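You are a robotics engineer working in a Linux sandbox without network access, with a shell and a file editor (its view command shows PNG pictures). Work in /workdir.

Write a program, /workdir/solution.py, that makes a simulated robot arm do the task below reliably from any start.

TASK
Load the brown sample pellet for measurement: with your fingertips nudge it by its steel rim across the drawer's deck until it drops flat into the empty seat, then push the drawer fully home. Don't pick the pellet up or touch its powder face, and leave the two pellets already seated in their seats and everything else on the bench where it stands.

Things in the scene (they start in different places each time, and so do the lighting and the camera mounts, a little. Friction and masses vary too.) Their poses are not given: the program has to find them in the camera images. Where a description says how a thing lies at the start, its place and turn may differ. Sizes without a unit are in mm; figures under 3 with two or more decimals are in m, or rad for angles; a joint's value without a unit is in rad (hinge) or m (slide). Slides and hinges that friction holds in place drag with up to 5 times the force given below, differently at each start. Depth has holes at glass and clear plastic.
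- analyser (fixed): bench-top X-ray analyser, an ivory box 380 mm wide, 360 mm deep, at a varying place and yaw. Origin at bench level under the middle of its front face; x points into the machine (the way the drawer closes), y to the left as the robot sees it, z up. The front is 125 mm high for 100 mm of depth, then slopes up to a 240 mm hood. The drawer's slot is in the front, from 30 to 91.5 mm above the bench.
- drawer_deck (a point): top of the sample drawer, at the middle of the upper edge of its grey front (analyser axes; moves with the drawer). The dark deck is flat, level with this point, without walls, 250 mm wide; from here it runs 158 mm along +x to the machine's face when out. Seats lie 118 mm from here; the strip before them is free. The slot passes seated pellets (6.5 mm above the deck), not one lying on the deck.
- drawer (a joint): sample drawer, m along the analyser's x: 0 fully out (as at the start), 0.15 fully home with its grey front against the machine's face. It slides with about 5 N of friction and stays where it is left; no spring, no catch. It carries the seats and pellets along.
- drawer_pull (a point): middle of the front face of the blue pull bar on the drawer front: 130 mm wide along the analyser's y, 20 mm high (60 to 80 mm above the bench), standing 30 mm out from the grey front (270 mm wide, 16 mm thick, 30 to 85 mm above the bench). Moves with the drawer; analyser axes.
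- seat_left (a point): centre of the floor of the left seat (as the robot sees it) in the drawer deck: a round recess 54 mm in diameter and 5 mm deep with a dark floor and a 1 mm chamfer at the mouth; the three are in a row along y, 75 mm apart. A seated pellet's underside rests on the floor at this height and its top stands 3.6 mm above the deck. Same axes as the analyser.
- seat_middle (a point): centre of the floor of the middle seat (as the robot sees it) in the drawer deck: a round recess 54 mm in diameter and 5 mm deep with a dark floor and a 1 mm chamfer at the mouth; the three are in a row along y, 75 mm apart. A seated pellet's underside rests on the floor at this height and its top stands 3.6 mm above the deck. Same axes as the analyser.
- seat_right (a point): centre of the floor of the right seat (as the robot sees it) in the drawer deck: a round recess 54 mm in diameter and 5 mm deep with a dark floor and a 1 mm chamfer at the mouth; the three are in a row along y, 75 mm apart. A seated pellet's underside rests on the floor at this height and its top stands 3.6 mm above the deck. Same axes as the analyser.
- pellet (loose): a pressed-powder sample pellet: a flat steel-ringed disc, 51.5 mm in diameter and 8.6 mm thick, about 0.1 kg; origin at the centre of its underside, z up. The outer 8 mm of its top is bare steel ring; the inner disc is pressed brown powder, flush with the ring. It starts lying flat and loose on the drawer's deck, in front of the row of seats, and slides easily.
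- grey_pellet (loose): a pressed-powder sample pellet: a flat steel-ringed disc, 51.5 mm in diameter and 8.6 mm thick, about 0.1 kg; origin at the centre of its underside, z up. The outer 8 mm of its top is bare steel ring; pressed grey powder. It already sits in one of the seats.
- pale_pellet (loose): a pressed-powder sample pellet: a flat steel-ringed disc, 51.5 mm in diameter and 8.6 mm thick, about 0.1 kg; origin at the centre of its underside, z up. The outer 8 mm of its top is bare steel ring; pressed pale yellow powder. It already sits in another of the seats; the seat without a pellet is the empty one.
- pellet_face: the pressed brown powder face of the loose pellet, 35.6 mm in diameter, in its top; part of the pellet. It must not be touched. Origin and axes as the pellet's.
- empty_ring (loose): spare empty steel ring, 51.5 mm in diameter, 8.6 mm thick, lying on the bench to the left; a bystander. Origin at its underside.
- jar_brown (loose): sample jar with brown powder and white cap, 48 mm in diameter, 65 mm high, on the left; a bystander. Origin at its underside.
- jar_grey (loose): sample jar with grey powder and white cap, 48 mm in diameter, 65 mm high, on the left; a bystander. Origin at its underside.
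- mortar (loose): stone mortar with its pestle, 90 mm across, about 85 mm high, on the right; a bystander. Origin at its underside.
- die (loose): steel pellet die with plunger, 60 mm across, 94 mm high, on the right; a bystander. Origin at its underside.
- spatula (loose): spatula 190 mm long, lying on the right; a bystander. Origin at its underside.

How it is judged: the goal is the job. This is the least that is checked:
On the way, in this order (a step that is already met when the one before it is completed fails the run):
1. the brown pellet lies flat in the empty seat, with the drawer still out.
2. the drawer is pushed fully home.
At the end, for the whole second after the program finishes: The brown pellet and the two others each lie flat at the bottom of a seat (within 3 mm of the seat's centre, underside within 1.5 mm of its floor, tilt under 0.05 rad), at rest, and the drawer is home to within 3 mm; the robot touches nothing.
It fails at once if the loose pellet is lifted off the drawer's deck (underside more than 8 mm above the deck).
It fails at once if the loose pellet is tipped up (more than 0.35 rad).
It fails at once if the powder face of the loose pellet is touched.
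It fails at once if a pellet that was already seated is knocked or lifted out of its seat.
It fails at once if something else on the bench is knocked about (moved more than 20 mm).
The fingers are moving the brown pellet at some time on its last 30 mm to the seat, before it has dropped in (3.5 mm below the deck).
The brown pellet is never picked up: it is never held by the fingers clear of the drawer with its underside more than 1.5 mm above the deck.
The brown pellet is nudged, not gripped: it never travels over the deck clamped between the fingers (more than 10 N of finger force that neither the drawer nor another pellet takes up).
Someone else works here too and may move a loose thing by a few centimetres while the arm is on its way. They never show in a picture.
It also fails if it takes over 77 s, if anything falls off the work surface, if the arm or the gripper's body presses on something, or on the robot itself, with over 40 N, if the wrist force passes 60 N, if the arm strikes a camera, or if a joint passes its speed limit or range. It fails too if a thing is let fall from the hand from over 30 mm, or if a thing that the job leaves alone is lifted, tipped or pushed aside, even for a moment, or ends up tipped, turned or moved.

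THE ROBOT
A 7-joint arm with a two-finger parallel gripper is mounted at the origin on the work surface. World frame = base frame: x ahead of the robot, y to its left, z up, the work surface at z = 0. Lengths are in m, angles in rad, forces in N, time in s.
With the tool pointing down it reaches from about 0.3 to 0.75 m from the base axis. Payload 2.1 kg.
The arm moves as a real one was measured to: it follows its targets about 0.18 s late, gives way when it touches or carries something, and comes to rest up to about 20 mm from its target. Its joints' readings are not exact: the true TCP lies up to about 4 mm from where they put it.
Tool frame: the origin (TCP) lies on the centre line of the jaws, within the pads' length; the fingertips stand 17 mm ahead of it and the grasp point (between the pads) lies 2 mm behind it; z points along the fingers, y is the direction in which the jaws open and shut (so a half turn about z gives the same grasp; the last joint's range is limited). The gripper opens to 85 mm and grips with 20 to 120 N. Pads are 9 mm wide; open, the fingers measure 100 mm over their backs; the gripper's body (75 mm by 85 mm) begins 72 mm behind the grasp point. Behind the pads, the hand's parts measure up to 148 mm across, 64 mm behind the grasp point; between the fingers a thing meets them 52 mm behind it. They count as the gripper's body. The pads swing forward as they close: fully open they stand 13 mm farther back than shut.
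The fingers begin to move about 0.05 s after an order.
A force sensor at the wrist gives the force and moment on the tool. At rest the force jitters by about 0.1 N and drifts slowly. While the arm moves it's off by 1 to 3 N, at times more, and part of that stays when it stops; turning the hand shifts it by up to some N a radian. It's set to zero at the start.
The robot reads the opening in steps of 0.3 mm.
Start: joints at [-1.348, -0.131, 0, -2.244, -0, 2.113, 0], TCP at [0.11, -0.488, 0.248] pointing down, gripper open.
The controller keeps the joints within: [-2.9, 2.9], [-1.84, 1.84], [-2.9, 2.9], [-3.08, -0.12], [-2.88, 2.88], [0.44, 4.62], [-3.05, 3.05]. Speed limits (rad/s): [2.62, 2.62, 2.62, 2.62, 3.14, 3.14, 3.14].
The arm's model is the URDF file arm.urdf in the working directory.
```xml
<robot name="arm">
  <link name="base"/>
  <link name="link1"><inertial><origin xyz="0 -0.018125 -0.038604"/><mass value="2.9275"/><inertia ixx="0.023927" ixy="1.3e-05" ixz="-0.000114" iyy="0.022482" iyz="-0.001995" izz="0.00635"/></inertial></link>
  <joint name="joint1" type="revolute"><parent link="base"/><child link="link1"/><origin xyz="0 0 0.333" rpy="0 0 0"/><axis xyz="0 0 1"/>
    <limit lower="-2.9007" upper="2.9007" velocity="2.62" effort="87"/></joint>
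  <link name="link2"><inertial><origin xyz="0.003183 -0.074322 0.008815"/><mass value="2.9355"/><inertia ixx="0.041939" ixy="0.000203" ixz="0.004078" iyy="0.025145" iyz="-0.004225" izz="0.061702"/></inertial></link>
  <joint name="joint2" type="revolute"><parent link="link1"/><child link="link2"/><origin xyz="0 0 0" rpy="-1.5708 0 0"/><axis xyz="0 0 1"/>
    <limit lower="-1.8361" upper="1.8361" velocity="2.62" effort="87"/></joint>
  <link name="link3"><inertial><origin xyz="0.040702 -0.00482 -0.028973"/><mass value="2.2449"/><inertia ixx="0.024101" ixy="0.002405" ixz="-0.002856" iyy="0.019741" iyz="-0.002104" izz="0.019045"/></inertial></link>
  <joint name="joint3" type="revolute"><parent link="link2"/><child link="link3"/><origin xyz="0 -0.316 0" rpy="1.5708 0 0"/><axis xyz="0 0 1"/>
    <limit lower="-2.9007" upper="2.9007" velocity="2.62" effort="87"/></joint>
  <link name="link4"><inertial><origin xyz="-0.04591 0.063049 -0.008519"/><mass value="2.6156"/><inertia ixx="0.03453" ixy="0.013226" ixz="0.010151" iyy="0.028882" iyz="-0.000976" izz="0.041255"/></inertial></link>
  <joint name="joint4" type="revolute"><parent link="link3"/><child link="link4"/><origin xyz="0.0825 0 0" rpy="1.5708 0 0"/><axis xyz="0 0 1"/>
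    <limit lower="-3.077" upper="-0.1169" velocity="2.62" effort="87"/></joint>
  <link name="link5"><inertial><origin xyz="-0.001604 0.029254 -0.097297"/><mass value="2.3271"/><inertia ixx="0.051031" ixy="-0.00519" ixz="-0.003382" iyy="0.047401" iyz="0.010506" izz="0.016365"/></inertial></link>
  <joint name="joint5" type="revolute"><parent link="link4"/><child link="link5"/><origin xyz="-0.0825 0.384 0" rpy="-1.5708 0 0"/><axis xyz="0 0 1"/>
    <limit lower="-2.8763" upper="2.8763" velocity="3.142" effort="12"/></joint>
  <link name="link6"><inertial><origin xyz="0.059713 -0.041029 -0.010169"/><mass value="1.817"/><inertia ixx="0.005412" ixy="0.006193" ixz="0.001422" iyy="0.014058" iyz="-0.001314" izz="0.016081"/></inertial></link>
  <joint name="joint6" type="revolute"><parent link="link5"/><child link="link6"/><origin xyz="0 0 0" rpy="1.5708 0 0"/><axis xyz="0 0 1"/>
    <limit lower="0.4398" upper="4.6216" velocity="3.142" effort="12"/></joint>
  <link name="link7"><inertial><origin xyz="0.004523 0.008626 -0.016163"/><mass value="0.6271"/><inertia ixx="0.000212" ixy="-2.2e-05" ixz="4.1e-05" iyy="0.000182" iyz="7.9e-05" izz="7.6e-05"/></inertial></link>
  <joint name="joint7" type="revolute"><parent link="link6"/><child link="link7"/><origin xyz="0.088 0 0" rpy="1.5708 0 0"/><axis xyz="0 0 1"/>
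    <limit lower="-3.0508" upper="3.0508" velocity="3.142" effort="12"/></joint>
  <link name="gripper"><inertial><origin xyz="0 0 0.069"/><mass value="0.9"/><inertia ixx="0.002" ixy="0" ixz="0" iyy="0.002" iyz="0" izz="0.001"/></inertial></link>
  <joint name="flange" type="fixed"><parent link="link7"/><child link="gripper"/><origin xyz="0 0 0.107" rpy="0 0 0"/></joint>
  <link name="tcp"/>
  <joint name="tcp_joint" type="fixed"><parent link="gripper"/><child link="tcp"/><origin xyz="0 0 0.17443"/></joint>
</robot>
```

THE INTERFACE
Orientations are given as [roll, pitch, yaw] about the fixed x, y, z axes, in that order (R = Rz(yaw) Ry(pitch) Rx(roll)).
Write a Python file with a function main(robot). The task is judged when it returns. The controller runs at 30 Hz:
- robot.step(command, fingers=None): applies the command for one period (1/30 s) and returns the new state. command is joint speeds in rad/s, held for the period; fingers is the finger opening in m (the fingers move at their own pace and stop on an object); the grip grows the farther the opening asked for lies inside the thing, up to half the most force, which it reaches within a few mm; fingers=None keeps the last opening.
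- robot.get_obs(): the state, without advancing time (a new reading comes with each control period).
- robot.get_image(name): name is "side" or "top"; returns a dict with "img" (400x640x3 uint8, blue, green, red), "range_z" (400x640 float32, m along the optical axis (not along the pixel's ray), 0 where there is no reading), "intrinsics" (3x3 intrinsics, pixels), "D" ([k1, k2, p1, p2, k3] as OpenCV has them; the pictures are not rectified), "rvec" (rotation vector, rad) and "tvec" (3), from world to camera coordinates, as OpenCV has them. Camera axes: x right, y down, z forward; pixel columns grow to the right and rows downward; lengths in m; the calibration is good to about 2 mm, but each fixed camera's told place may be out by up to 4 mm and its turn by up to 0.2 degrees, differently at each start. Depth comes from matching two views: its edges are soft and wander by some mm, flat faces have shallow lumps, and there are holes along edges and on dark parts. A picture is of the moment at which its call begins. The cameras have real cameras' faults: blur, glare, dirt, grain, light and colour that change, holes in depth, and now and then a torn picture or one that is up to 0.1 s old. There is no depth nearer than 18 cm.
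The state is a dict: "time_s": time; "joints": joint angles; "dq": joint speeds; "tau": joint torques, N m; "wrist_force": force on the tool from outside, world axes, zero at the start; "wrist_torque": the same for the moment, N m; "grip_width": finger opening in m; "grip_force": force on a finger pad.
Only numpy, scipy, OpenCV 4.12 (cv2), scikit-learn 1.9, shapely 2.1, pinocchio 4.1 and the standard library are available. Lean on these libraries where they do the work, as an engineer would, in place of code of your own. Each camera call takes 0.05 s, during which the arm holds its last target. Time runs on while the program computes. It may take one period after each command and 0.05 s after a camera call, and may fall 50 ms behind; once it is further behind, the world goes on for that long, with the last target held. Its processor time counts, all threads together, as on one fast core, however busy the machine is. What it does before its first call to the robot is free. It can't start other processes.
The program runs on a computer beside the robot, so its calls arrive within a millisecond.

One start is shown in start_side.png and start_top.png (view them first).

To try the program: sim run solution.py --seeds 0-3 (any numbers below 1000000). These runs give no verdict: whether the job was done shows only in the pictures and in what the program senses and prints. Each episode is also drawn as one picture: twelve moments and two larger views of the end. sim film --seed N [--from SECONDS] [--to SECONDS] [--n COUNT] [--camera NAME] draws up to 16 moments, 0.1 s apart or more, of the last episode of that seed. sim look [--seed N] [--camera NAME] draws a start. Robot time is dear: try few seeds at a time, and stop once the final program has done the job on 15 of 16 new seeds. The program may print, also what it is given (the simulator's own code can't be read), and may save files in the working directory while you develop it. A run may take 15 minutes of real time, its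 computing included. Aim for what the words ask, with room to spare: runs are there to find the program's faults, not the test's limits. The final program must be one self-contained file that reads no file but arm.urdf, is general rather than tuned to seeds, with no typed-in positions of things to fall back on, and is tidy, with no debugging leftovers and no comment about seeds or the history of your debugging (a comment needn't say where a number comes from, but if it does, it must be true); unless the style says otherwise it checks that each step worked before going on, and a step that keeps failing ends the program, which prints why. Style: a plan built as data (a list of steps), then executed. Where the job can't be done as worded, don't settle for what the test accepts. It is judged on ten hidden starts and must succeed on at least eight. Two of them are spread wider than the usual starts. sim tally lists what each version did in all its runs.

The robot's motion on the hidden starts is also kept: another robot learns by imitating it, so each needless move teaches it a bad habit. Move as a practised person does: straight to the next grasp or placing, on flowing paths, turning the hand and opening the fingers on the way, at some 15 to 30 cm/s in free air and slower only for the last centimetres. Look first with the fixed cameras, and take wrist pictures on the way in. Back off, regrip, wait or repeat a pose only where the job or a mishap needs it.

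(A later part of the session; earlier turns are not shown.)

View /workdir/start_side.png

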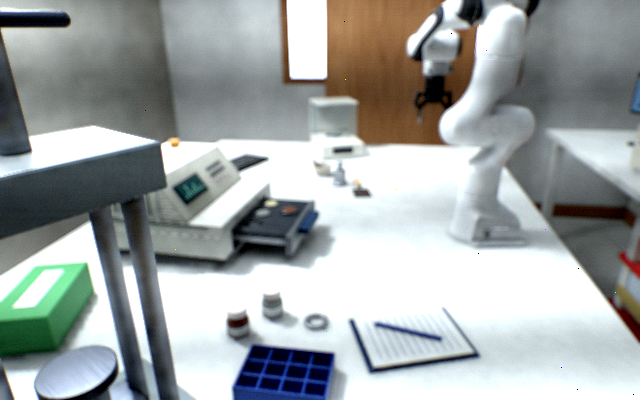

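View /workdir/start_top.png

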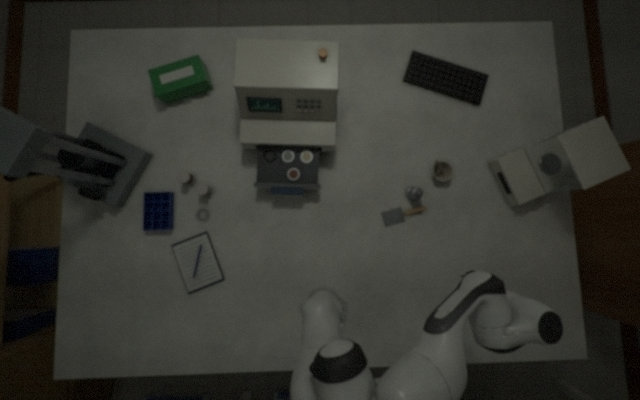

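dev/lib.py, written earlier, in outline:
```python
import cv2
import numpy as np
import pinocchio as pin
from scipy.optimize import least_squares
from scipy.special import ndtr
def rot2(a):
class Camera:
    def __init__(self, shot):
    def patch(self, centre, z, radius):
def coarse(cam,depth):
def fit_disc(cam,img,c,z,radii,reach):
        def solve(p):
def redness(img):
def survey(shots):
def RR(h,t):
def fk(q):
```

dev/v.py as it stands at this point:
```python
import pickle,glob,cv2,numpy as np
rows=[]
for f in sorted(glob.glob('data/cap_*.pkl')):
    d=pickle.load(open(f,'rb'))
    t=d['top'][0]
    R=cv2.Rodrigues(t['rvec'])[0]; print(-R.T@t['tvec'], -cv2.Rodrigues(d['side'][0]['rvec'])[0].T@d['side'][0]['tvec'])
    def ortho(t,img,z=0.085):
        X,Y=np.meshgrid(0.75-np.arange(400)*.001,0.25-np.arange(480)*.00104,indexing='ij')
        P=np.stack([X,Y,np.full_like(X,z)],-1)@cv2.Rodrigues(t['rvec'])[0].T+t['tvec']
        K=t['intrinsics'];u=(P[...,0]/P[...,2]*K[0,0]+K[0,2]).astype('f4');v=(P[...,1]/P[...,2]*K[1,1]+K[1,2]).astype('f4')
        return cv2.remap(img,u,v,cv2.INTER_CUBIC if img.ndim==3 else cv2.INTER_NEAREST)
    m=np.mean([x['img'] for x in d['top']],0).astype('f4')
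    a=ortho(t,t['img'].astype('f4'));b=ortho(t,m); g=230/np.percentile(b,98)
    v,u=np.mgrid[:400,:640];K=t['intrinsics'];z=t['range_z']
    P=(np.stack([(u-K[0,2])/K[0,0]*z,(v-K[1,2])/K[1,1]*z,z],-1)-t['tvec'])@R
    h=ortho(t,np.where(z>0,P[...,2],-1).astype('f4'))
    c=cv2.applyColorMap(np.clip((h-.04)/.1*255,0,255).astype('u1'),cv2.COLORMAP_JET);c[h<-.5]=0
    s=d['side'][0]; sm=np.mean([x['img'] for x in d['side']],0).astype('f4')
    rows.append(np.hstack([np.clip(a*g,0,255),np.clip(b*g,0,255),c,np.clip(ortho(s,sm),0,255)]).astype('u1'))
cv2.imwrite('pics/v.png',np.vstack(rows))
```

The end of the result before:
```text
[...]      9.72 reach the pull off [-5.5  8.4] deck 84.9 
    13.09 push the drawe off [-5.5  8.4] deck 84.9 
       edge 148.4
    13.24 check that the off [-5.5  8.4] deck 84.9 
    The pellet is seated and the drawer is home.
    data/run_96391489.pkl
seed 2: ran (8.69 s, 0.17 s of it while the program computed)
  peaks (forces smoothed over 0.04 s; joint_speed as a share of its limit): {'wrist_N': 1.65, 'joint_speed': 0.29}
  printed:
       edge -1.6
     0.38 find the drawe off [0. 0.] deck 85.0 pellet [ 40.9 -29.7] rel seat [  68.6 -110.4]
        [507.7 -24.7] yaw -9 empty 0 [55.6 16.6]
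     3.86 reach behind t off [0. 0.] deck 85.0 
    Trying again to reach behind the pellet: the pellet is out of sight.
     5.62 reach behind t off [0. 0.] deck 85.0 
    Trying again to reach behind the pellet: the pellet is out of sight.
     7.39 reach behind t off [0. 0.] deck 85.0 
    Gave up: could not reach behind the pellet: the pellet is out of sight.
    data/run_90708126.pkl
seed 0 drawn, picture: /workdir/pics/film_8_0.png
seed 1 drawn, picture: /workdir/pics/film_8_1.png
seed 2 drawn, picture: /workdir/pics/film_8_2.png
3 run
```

```bash
cd /workdir; cat > dev/pv.py <<'E'
import sys;sys.path.insert(0,'dev')
from lib import *
import pickle
def ortho(t,o,yaw,z=0.0936):
    X,Y=np.meshgrid(0.2-np.arange(240)*.001,0.15-np.arange(300)*.001,indexing='ij')
    W=np.dstack([X,Y])@rot2(yaw).T+o
    P=np.dstack([W,np.full_like(X,z)])@cv2.Rodrigues(t['rvec'])[0].T+t['tvec']
    K=t['intrinsics'];u=(P[...,0]/P[...,2]*K[0,0]+K[0,2]).astype('f4');v=(P[...,1]/P[...,2]*K[1,1]+K[1,2]).astype('f4')
    a=cv2.remap(t['img'],u,v,cv2.INTER_CUBIC).astype('f4');return np.clip(a*220/np.percentile(a,98),0,255).astype('u1')
ims=[]
for f in sys.argv[1:]:
    d=pickle.load(open(f,'rb'));o,yaw,e=d['drawer'];k=0
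    for i,tag,c,a in d['notes'][:18]:
        im=ortho(d['pics'][i],o,yaw);cv2.putText(im,'%.1f %s'%(d['pics'][i]['t'],tag[:10]),(3,14),0,.5,(0,0,255))
        if c is not None:
            l=(c-o)@rot2(yaw);cv2.circle(im,(int(150-l[1]*1e3+.5),int(200-l[0]*1e3+.5)),2,(0,255,0),-1)
        ims.append(im)
    while len(ims)%6: ims.append(ims[0]*0)
cv2.imwrite('pics/v.png',np.vstack([np.hstack(ims[i:i+6]) for i in range(0,len(ims),6)]))
E
python3 dev/pv.py data/run_5903394.pkl data/run_96391489.pkl data/run_90708126.pkl
```

View /workdir/pics/v.png

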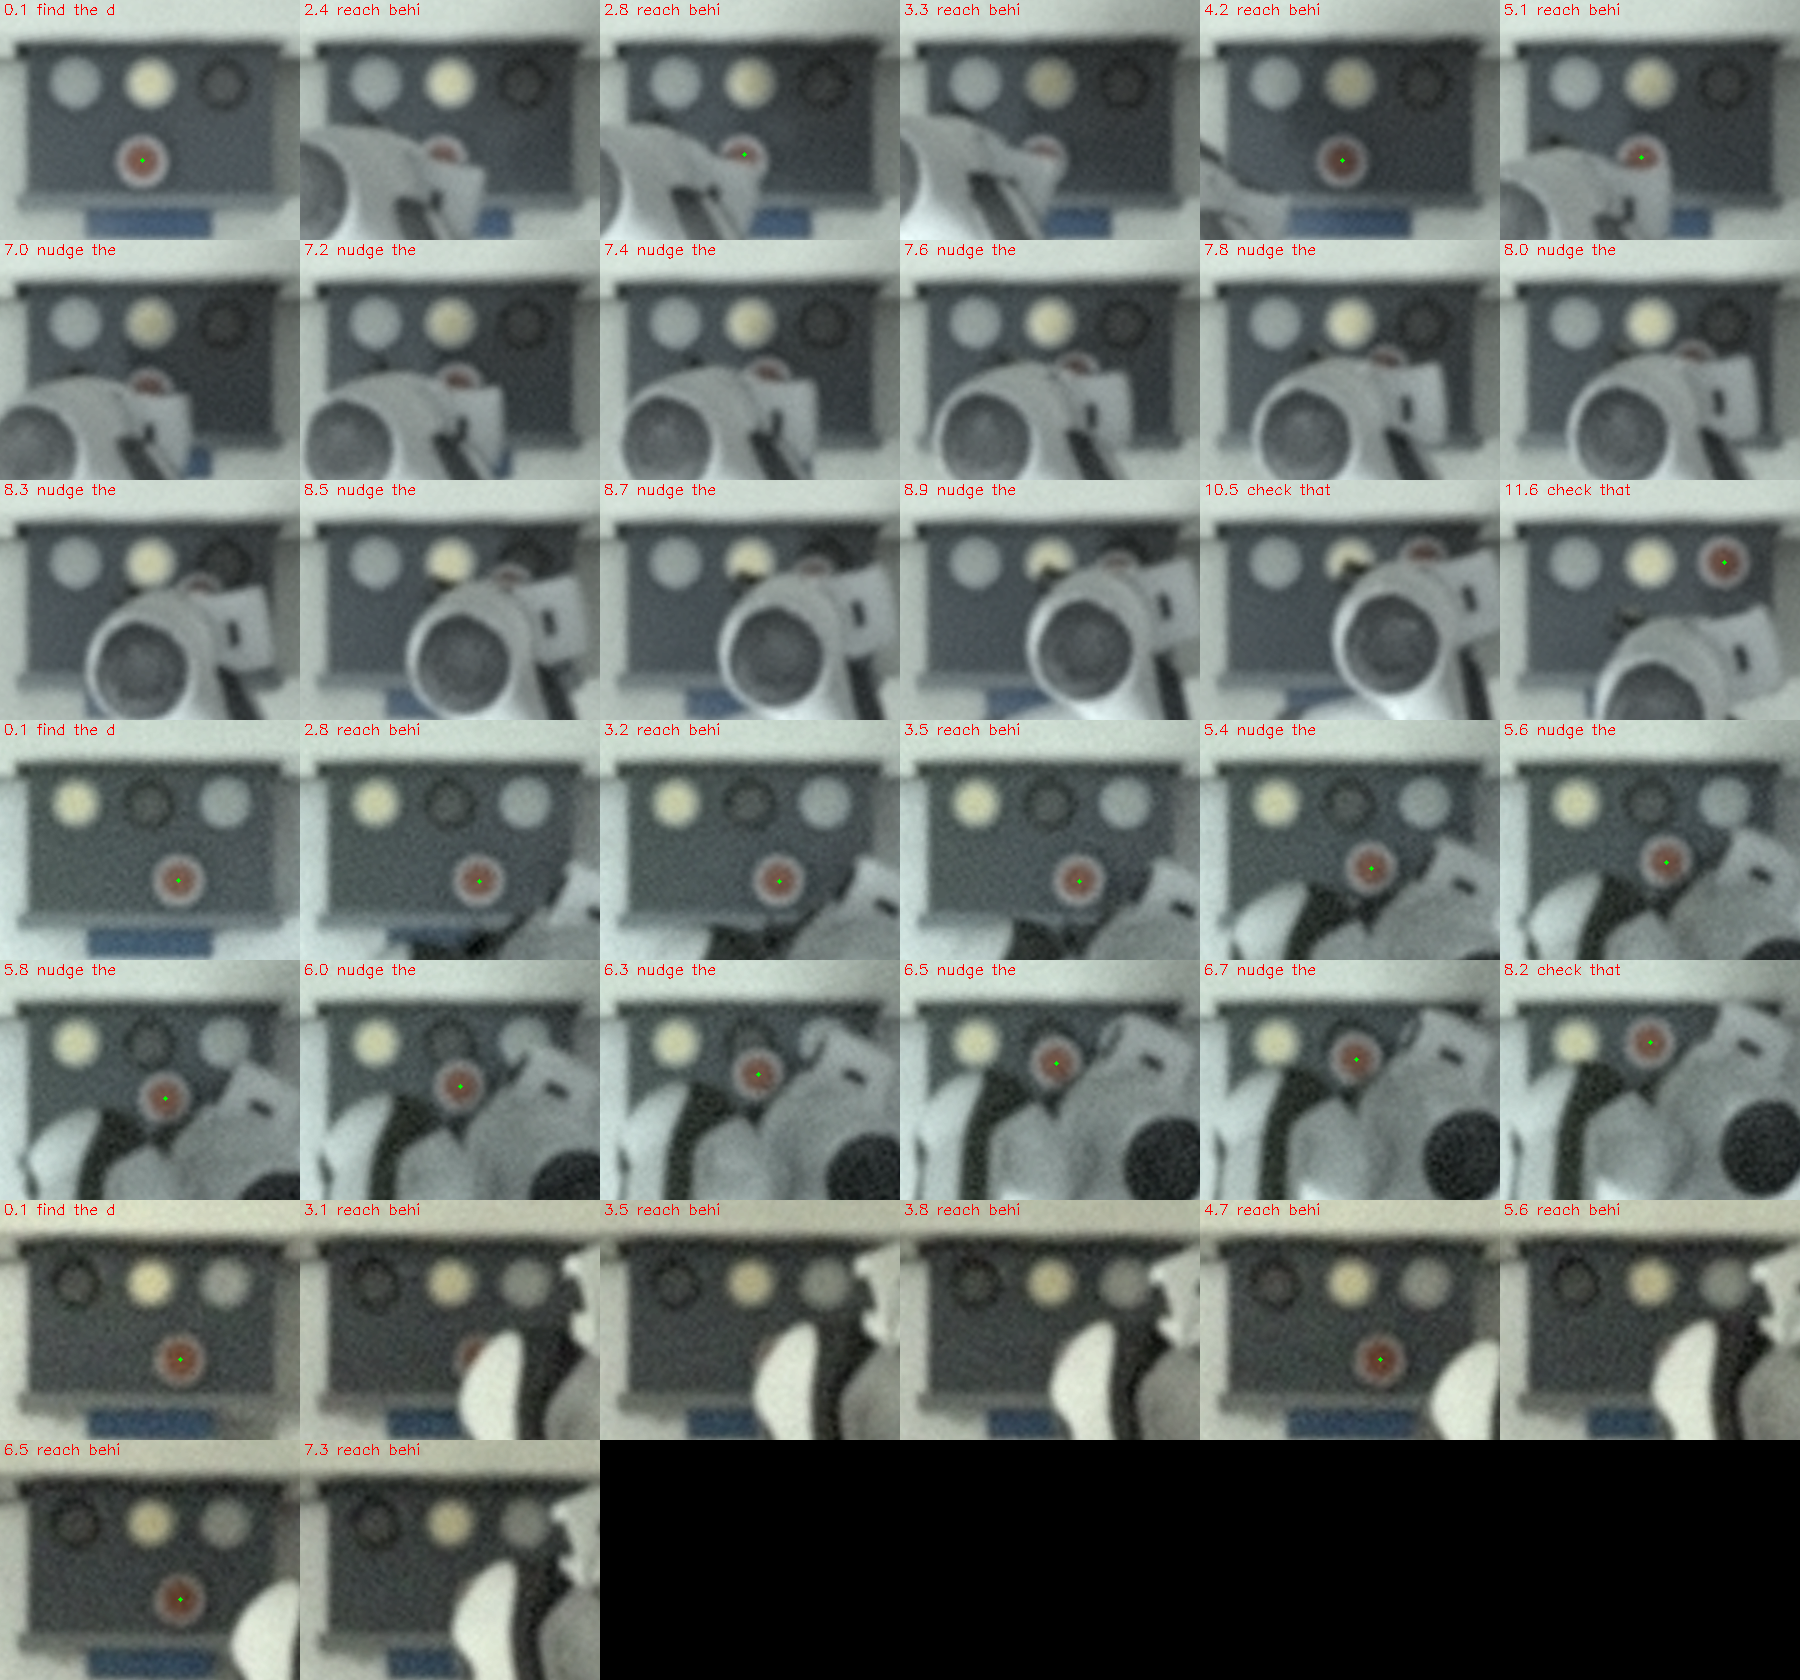

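```bash
cd /workdir; cat > dev/occ.py <<'E'
import sys;sys.path.insert(0,'dev')
from lib import *
import pickle
SPH=[(5,(0,.085,0),.05),(5,(0,.075,-.06),.043),(5,(0,.06,-.12),.04),(5,(0,.02,-.2),.058),(5,(0,0,-.28),.06),
(6,(0,0,-.015),.05),(6,(0,0,.015),.05),(6,(.088,.055,0),.045),(6,(.088,.0,0),.047),(6,(.088,-.04,0),.047),(6,(.045,.01,0),.05),
(7,(0,0,.08),.045),(7,(.055,.03,.082),.022),(7,(.03,.055,.082),.022),(7,(0,0,.14),.04),(7,(0,0,.175),.036),(7,(0,.05,.215),.018),(7,(0,-.05,.215),.018)]
def spheres(q):
    pin.forwardKinematics(model,data,q)
    return np.array([data.oMi[j].act(np.array(p,float)) for j,p,r in SPH]),np.array([s[2] for s in SPH])
def shadow(q,cam,z=.0936):
    c,r=spheres(q);k=(cam[2]-z)/(cam[2]-c[:,2]);return cam[:2]+(c[:,:2]-cam[:2])*k[:,None],r*k
if __name__=='__main__':
    ims=[]
    for f,ii in(('5903394',(4,10,18)),('96391489',(6,8,13)),('90708126',(5,8,10))):
        d=pickle.load(open('data/run_%s.pkl'%f,'rb'))
        for i in ii:
            t=d['pics'][i];c,r=spheres(t['q']);P=c@cv2.Rodrigues(t['rvec'])[0].T+t['tvec'];K=t['intrinsics']
            uv=P[:,:2]/P[:,2:]*K[0,0]+K[:2,2];o=uv[10].astype(int)-60
            im=cv2.resize(t['img'][o[1]:o[1]+120,o[0]:o[0]+120],None,fx=5,fy=5,interpolation=cv2.INTER_CUBIC);im=np.clip(im*(230/np.percentile(im,99)),0,255).astype('u1')
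            for a,b,z,s in zip(uv,r,P[:,2],SPH):cv2.circle(im,tuple(((a-o+.5)*5).astype(int).tolist()),int(b/z*K[0,0]*5),{5:(0,0,255),6:(0,255,0),7:(255,0,0)}[s[0]])
            ims.append(im)
    cv2.imwrite('pics/v.png',np.vstack([np.hstack(ims[i:i+3]) for i in(0,3,6)]))
E
python3 dev/occ.py
```

View /workdir/pics/v.png

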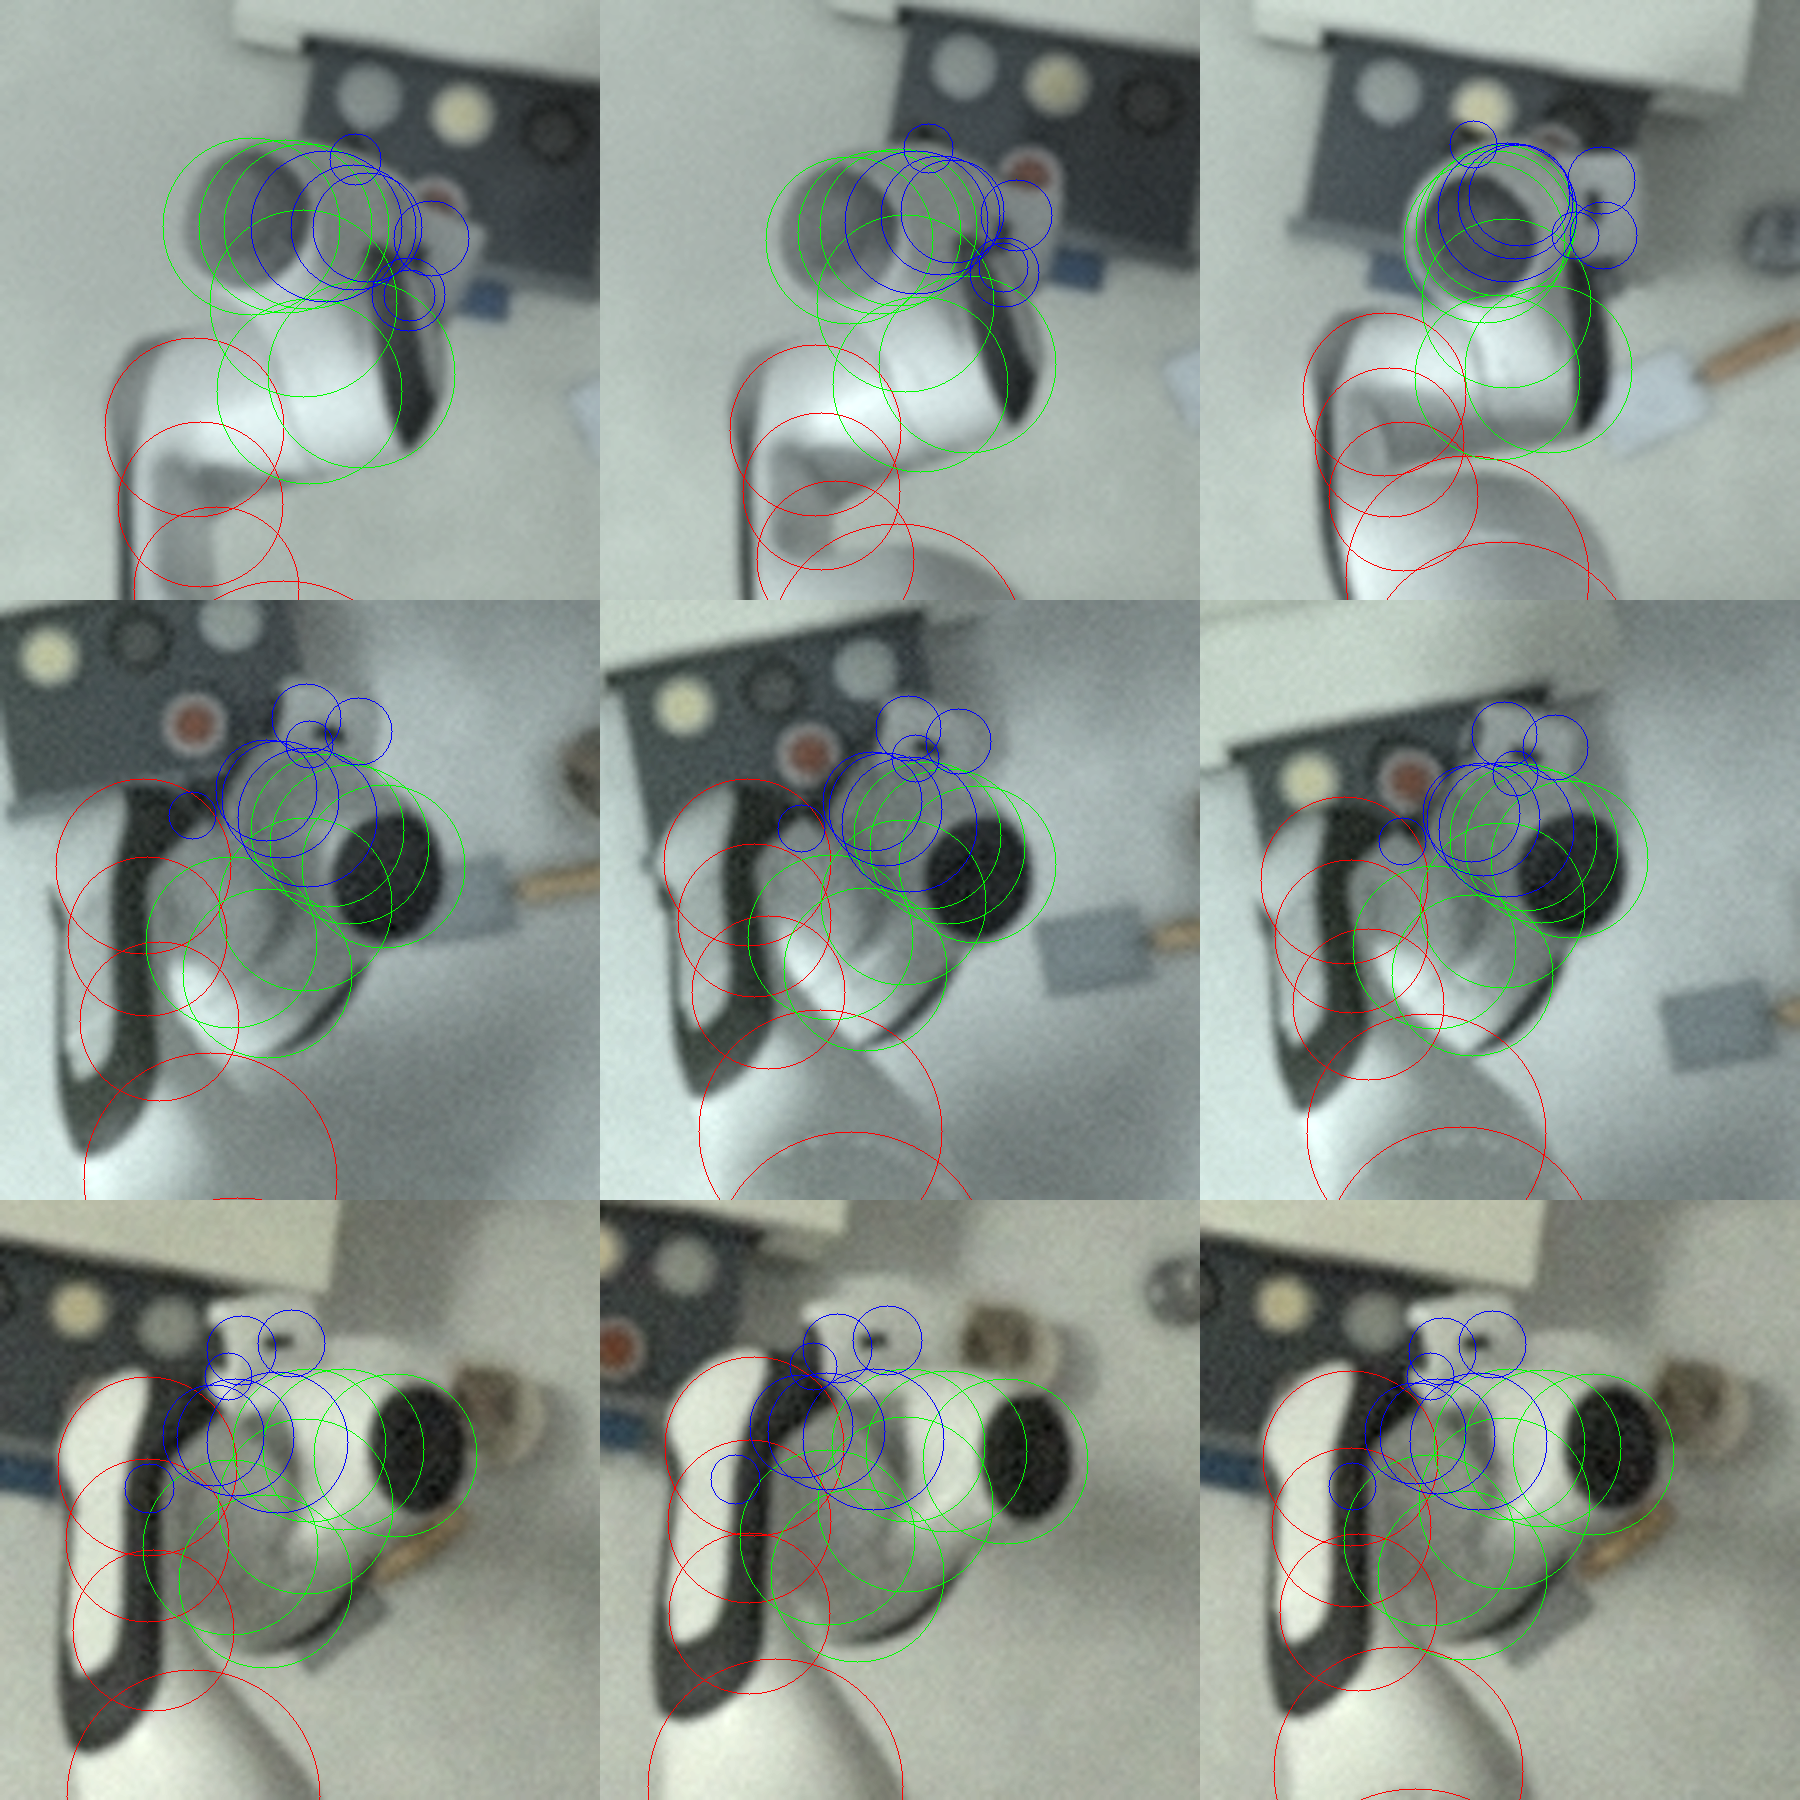

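```bash
cd /workdir; sed -i 's/(7,(.055,.03,.082),.022),(7,(.03,.055,.082),.022)/(7,(.058,.028,.082),.026),(7,(.028,.058,.082),.026)/' dev/occ.py; cat > dev/k3.py <<'E'
import sys;sys.path.insert(0,'dev')
from occ import *
def ik6(p,R,q):
    p=p-.017*R[:,2]
    for i in range(25):
        pin.framesForwardKinematics(model,data,q);T=data.oMf[TCP]
        e=np.r_[p-T.translation,pin.log3(R@T.rotation.T)];J=pin.computeFrameJacobian(model,data,q,TCP,pin.LOCAL_WORLD_ALIGNED);J[:,2]=0
        q=q+.5*np.linalg.pinv(J)@e
    return q
cam=np.array([.34,.015,1.23]);H=[0,10,20,30,45,60,80]
for x,y in((.5,-.12),(.5,0),(.5,.12),(.56,0),(.6,-.15),(.6,0),(.6,.15)):
  print(x,y,' rel heading',[-h for h in H[:0:-1]]+H)
  for l in(20,25,30,35,40):
    o={}
    for sg in(1,-1):
      q=np.array([0,-0.131,0,-2.244,0,2.113,0.])
      for h in H[::-1]:
        hh=np.radians(h*sg)+np.arctan2(y,x);q=ik6(np.array([x-.0235*np.cos(hh),y-.0235*np.sin(hh),.089]),RR(hh,np.radians(l)),q)
        c,r=shadow(q,cam);m=np.linalg.norm(c-[x,y],axis=1)-r;o[h*sg]='%4.0f(%4.1f)'%(m.min()*1e3,q[4])
    print('  ',l,' '.join(o[k] for k in sorted(o)))
E
python3 dev/k3.py
```

```text
0.5 -0.12  rel heading [-80, -60, -45, -30, -20, -10, 0, 10, 20, 30, 45, 60, 80]
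   20   -8(-0.5)  -18(-0.6)  -12(-0.7)   -0(-0.7)    8(-0.6)   12(-0.4)   14(-0.0)   16( 0.4)   20( 0.6)   23( 0.7)    6( 0.7)  -21( 0.6)  -18( 0.5)
   25   16(-0.6)    5(-0.8)    4(-0.9)   10(-1.0)   17(-1.1)   23(-1.0)   25(-0.0)   28( 1.0)   31( 1.1)   24( 1.0)   -1( 0.9)   -3( 0.8)   19( 0.6)
   30   40(-0.7)   29(-0.9)   26(-1.1)   29(-1.4)   34(-1.5)   34(-1.8)   36(-2.4)    5( 1.8)    7( 1.5)    6( 1.4)   13( 1.1)   29( 0.9)   58( 0.7)
   35   53(-0.8)   48(-1.1)   45(-1.3)   44(-1.6)   44(-1.9)   45(-2.3)   34(-3.1)   12( 2.3)   13( 1.9)   25( 1.6)   45( 1.3)   64( 1.1)   70( 0.8)
   40   63(-0.9)   58(-1.1)   56(-1.4)   55(-1.8)   55(-2.1)   55(-2.6)   57(-3.1)   59( 2.6)   61( 2.1)   64( 1.8)   68( 1.4)   72( 1.1)   75( 0.9)
0.5 0  rel heading [-80, -60, -45, -30, -20, -10, 0, 10, 20, 30, 45, 60, 80]
   20   11(-0.5)   -1(-0.6)   -6(-0.7)   -6(-0.7)   -2(-0.6)    3(-0.4)    9(-0.0)   16( 0.4)   18( 0.6)   20( 0.7)   20( 0.7)  -20( 0.6)  -49( 0.5)
   25   35(-0.6)   23(-0.8)   17(-0.9)   15(-1.1)   16(-1.1)   18(-1.0)   23(-0.0)   28( 1.0)   29( 1.1)   31( 1.1)    2( 0.9)  -20( 0.8)  -12( 0.6)
   30   51(-0.7)   46(-0.9)   41(-1.1)   37(-1.4)   37(-1.6)   38(-1.8)   20(-2.8)   20( 1.8)   21( 1.6)   13( 1.4)    2( 1.1)    5( 0.9)   27( 0.7)
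   35   61(-0.8)   56(-1.1)   53(-1.3)   50(-1.6)   49(-1.9)   49(-2.3)   44(-3.1)    6( 2.3)   10( 1.9)   17( 1.6)   27( 1.3)   41( 1.1)   64( 0.8)
   40   70(-0.9)   65(-1.2)   62(-1.4)   60(-1.8)   59(-2.1)   59(-2.6)   59(-3.1)   59( 2.6)   50( 2.1)   53( 1.8)   64( 1.4)   68( 1.2)   72( 0.9)
0.5 0.12  rel heading [-80, -60, -45, -30, -20, -10, 0, 10, 20, 30, 45, 60, 80]
   20   30(-0.5)   14(-0.6)    2(-0.7)   -8(-0.7)  -13(-0.6)  -14(-0.4)  -10(-0.0)   -4( 0.4)    3( 0.6)   11( 0.7)   15( 0.7)  -13( 0.6)  -59( 0.5)
   25   49(-0.6)   38(-0.8)   26(-0.9)   16(-1.0)   11(-1.1)    8(-1.0)    8(-0.0)   10( 1.0)   15( 1.1)   22( 1.0)    7( 0.9)  -34( 0.8)  -40( 0.6)
   30   59(-0.7)   53(-0.9)   48(-1.1)   40(-1.4)   35(-1.5)   31(-1.8)   30(-2.4)   31( 1.8)   34( 1.5)   19( 1.4)  -10( 1.1)  -24( 0.9)   -1( 0.7)
   35   68(-0.8)   62(-1.1)   57(-1.3)   53(-1.6)   51(-1.9)   49(-2.3)   36(-3.1)   -8( 2.3)    4( 1.9)    5( 1.6)    2( 1.3)   10( 1.1)   34( 0.8)
   40   74(-0.9)   71(-1.1)   67(-1.4)   63(-1.8)   60(-2.1)   59(-2.6)   57(-3.1)   41( 2.6)   29( 2.1)   30( 1.8)   36( 1.4)   49( 1.1)   65( 0.9)
0.56 0  rel heading [-80, -60, -45, -30, -20, -10, 0, 10, 20, 30, 45, 60, 80]
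   20   12(-0.5)   -7(-0.6)  -19(-0.6)  -19(-0.6)  -12(-0.6)   -3(-0.4)    6(-0.0)   10( 0.4)   12( 0.6)   15( 0.6)   10( 0.6)  -32( 0.6)  -45( 0.5)
   25   34(-0.6)   17(-0.8)    6(-0.9)    1(-0.9)    2(-1.0)    7(-0.8)   14(-0.0)   22( 0.8)   23( 1.0)   26( 0.9)   -6( 0.9)  -29( 0.8)   -8( 0.6)
   30   51(-0.7)   40(-0.9)   30(-1.1)   24(-1.3)   24(-1.4)   26(-1.5)   31(-1.7)   33( 1.5)   27( 1.4)    8( 1.3)   -9( 1.1)   -2( 0.9)   29( 0.7)
   35   61(-0.8)   54(-1.0)   49(-1.3)   46(-1.5)   44(-1.8)   43(-2.1)   23(-3.1)  -16( 2.1)   -3( 1.8)    4( 1.5)   15( 1.3)   34( 1.0)   64( 0.8)
   40   70(-0.9)   63(-1.1)   59(-1.4)   56(-1.8)   55(-2.1)   54(-2.5)   54(-3.1)   37( 2.5)   28( 2.1)   35( 1.8)   51( 1.4)   66( 1.1)   71( 0.9)
0.6 -0.15  rel heading [-80, -60, -45, -30, -20, -10, 0, 10, 20, 30, 45, 60, 80]
   20   -0(-0.5)  -18(-0.6)  -20(-0.6)   -5(-0.5)   -2(-0.5)   -1(-0.3)    3(-0.0)    6( 0.3)   11( 0.5)   17( 0.5)  -11( 0.6)  -33( 0.6)   -7( 0.5)
   25   20(-0.6)   -5(-0.7)  -19(-0.8)  -11(-0.8)    1(-0.8)   12(-0.6)   14(-0.0)   18( 0.6)   22( 0.8)   19( 0.8)  -14( 0.8)   -9( 0.7)   28( 0.6)
   30   40(-0.7)   17(-0.9)    5(-1.0)    5(-1.1)   12(-1.2)   22(-1.2)   26(-0.8)   29( 1.2)   20( 1.2)   -1( 1.1)   -1( 1.0)   23( 0.9)   61( 0.7)
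   35   54(-0.8)   40(-1.0)   30(-1.2)   27(-1.4)   31(-1.6)   36(-1.9)   37(-2.6)  -19( 1.9)   -9( 1.6)    2( 1.4)   28( 1.2)   59( 1.0)   67( 0.8)
   40   63(-0.8)   54(-1.1)   50(-1.3)   47(-1.7)   46(-1.9)   46(-2.3)   35(-3.1)   21( 2.3)   22( 1.9)   37( 1.7)   63( 1.3)   67( 1.1)   72( 0.8)
0.6 0  rel heading [-80, -60, -45, -30, -20, -10, 0, 10, 20, 30, 45, 60, 80]
   20   15(-0.5)   -6(-0.6)  -23(-0.6)  -25(-0.6)  -14(-0.5)   -4(-0.3)    5(-0.0)    6( 0.3)    8( 0.5)   12( 0.6)    4( 0.6)  -39( 0.6)  -39( 0.5)
   25   36(-0.6)   14(-0.7)   -0(-0.8)   -9(-0.9)   -7(-0.8)   -0(-0.7)    9(-0.0)   18( 0.7)   20( 0.8)   23( 0.9)  -11( 0.8)  -33( 0.7)   -4( 0.6)
   30   52(-0.7)   37(-0.9)   24(-1.0)   16(-1.2)   14(-1.3)   17(-1.3)   24(-1.1)   29( 1.3)   31( 1.3)    9( 1.2)  -14( 1.0)   -5( 0.9)   32( 0.7)
   35   61(-0.8)   53(-1.0)   47(-1.2)   40(-1.5)   38(-1.7)   39(-2.0)   10(-3.1)  -10( 2.0)   -3( 1.7)   -3( 1.5)    8( 1.2)   31( 1.0)   64( 0.8)
   40   68(-0.8)   62(-1.1)   57(-1.4)   53(-1.7)   51(-2.0)   50(-2.4)   46(-3.1)   15( 2.4)   14( 2.0)   23( 1.7)   43( 1.4)   64( 1.1)   70( 0.8)
0.6 0.15  rel heading [-80, -60, -45, -30, -20, -10, 0, 10, 20, 30, 45, 60, 80]
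   20   35(-0.5)   14(-0.6)   -2(-0.6)  -19(-0.5)  -26(-0.5)  -19(-0.3)   -9(-0.0)    1( 0.3)    1( 0.5)    3( 0.5)    9( 0.6)  -28( 0.6)  -43( 0.5)
   25   51(-0.6)   33(-0.7)   15(-0.8)   -2(-0.8)  -12(-0.8)  -16(-0.6)  -11(-0.0)   -0( 0.6)   11( 0.8)   15( 0.8)   -2( 0.8)  -51( 0.7)  -33( 0.6)
   30   59(-0.7)   50(-0.9)   37(-1.0)   21(-1.1)   12(-1.2)    7(-1.2)    8(-0.8)   13( 1.2)   22( 1.2)   23( 1.1)  -21( 1.0)  -36( 0.9)   -3( 0.7)
   35   65(-0.8)   59(-1.0)   52(-1.2)   44(-1.4)   36(-1.6)   32(-1.9)   20(-2.6)   20( 1.9)   11( 1.6)   -4( 1.4)  -17( 1.2)   -2( 1.0)   32( 0.8)
   40   71(-0.8)   66(-1.1)   62(-1.3)   56(-1.7)   53(-1.9)   50(-2.3)   37(-3.1)   -8( 2.3)   -4( 1.9)    1( 1.7)   13( 1.3)   36( 1.1)   65( 0.8)
```

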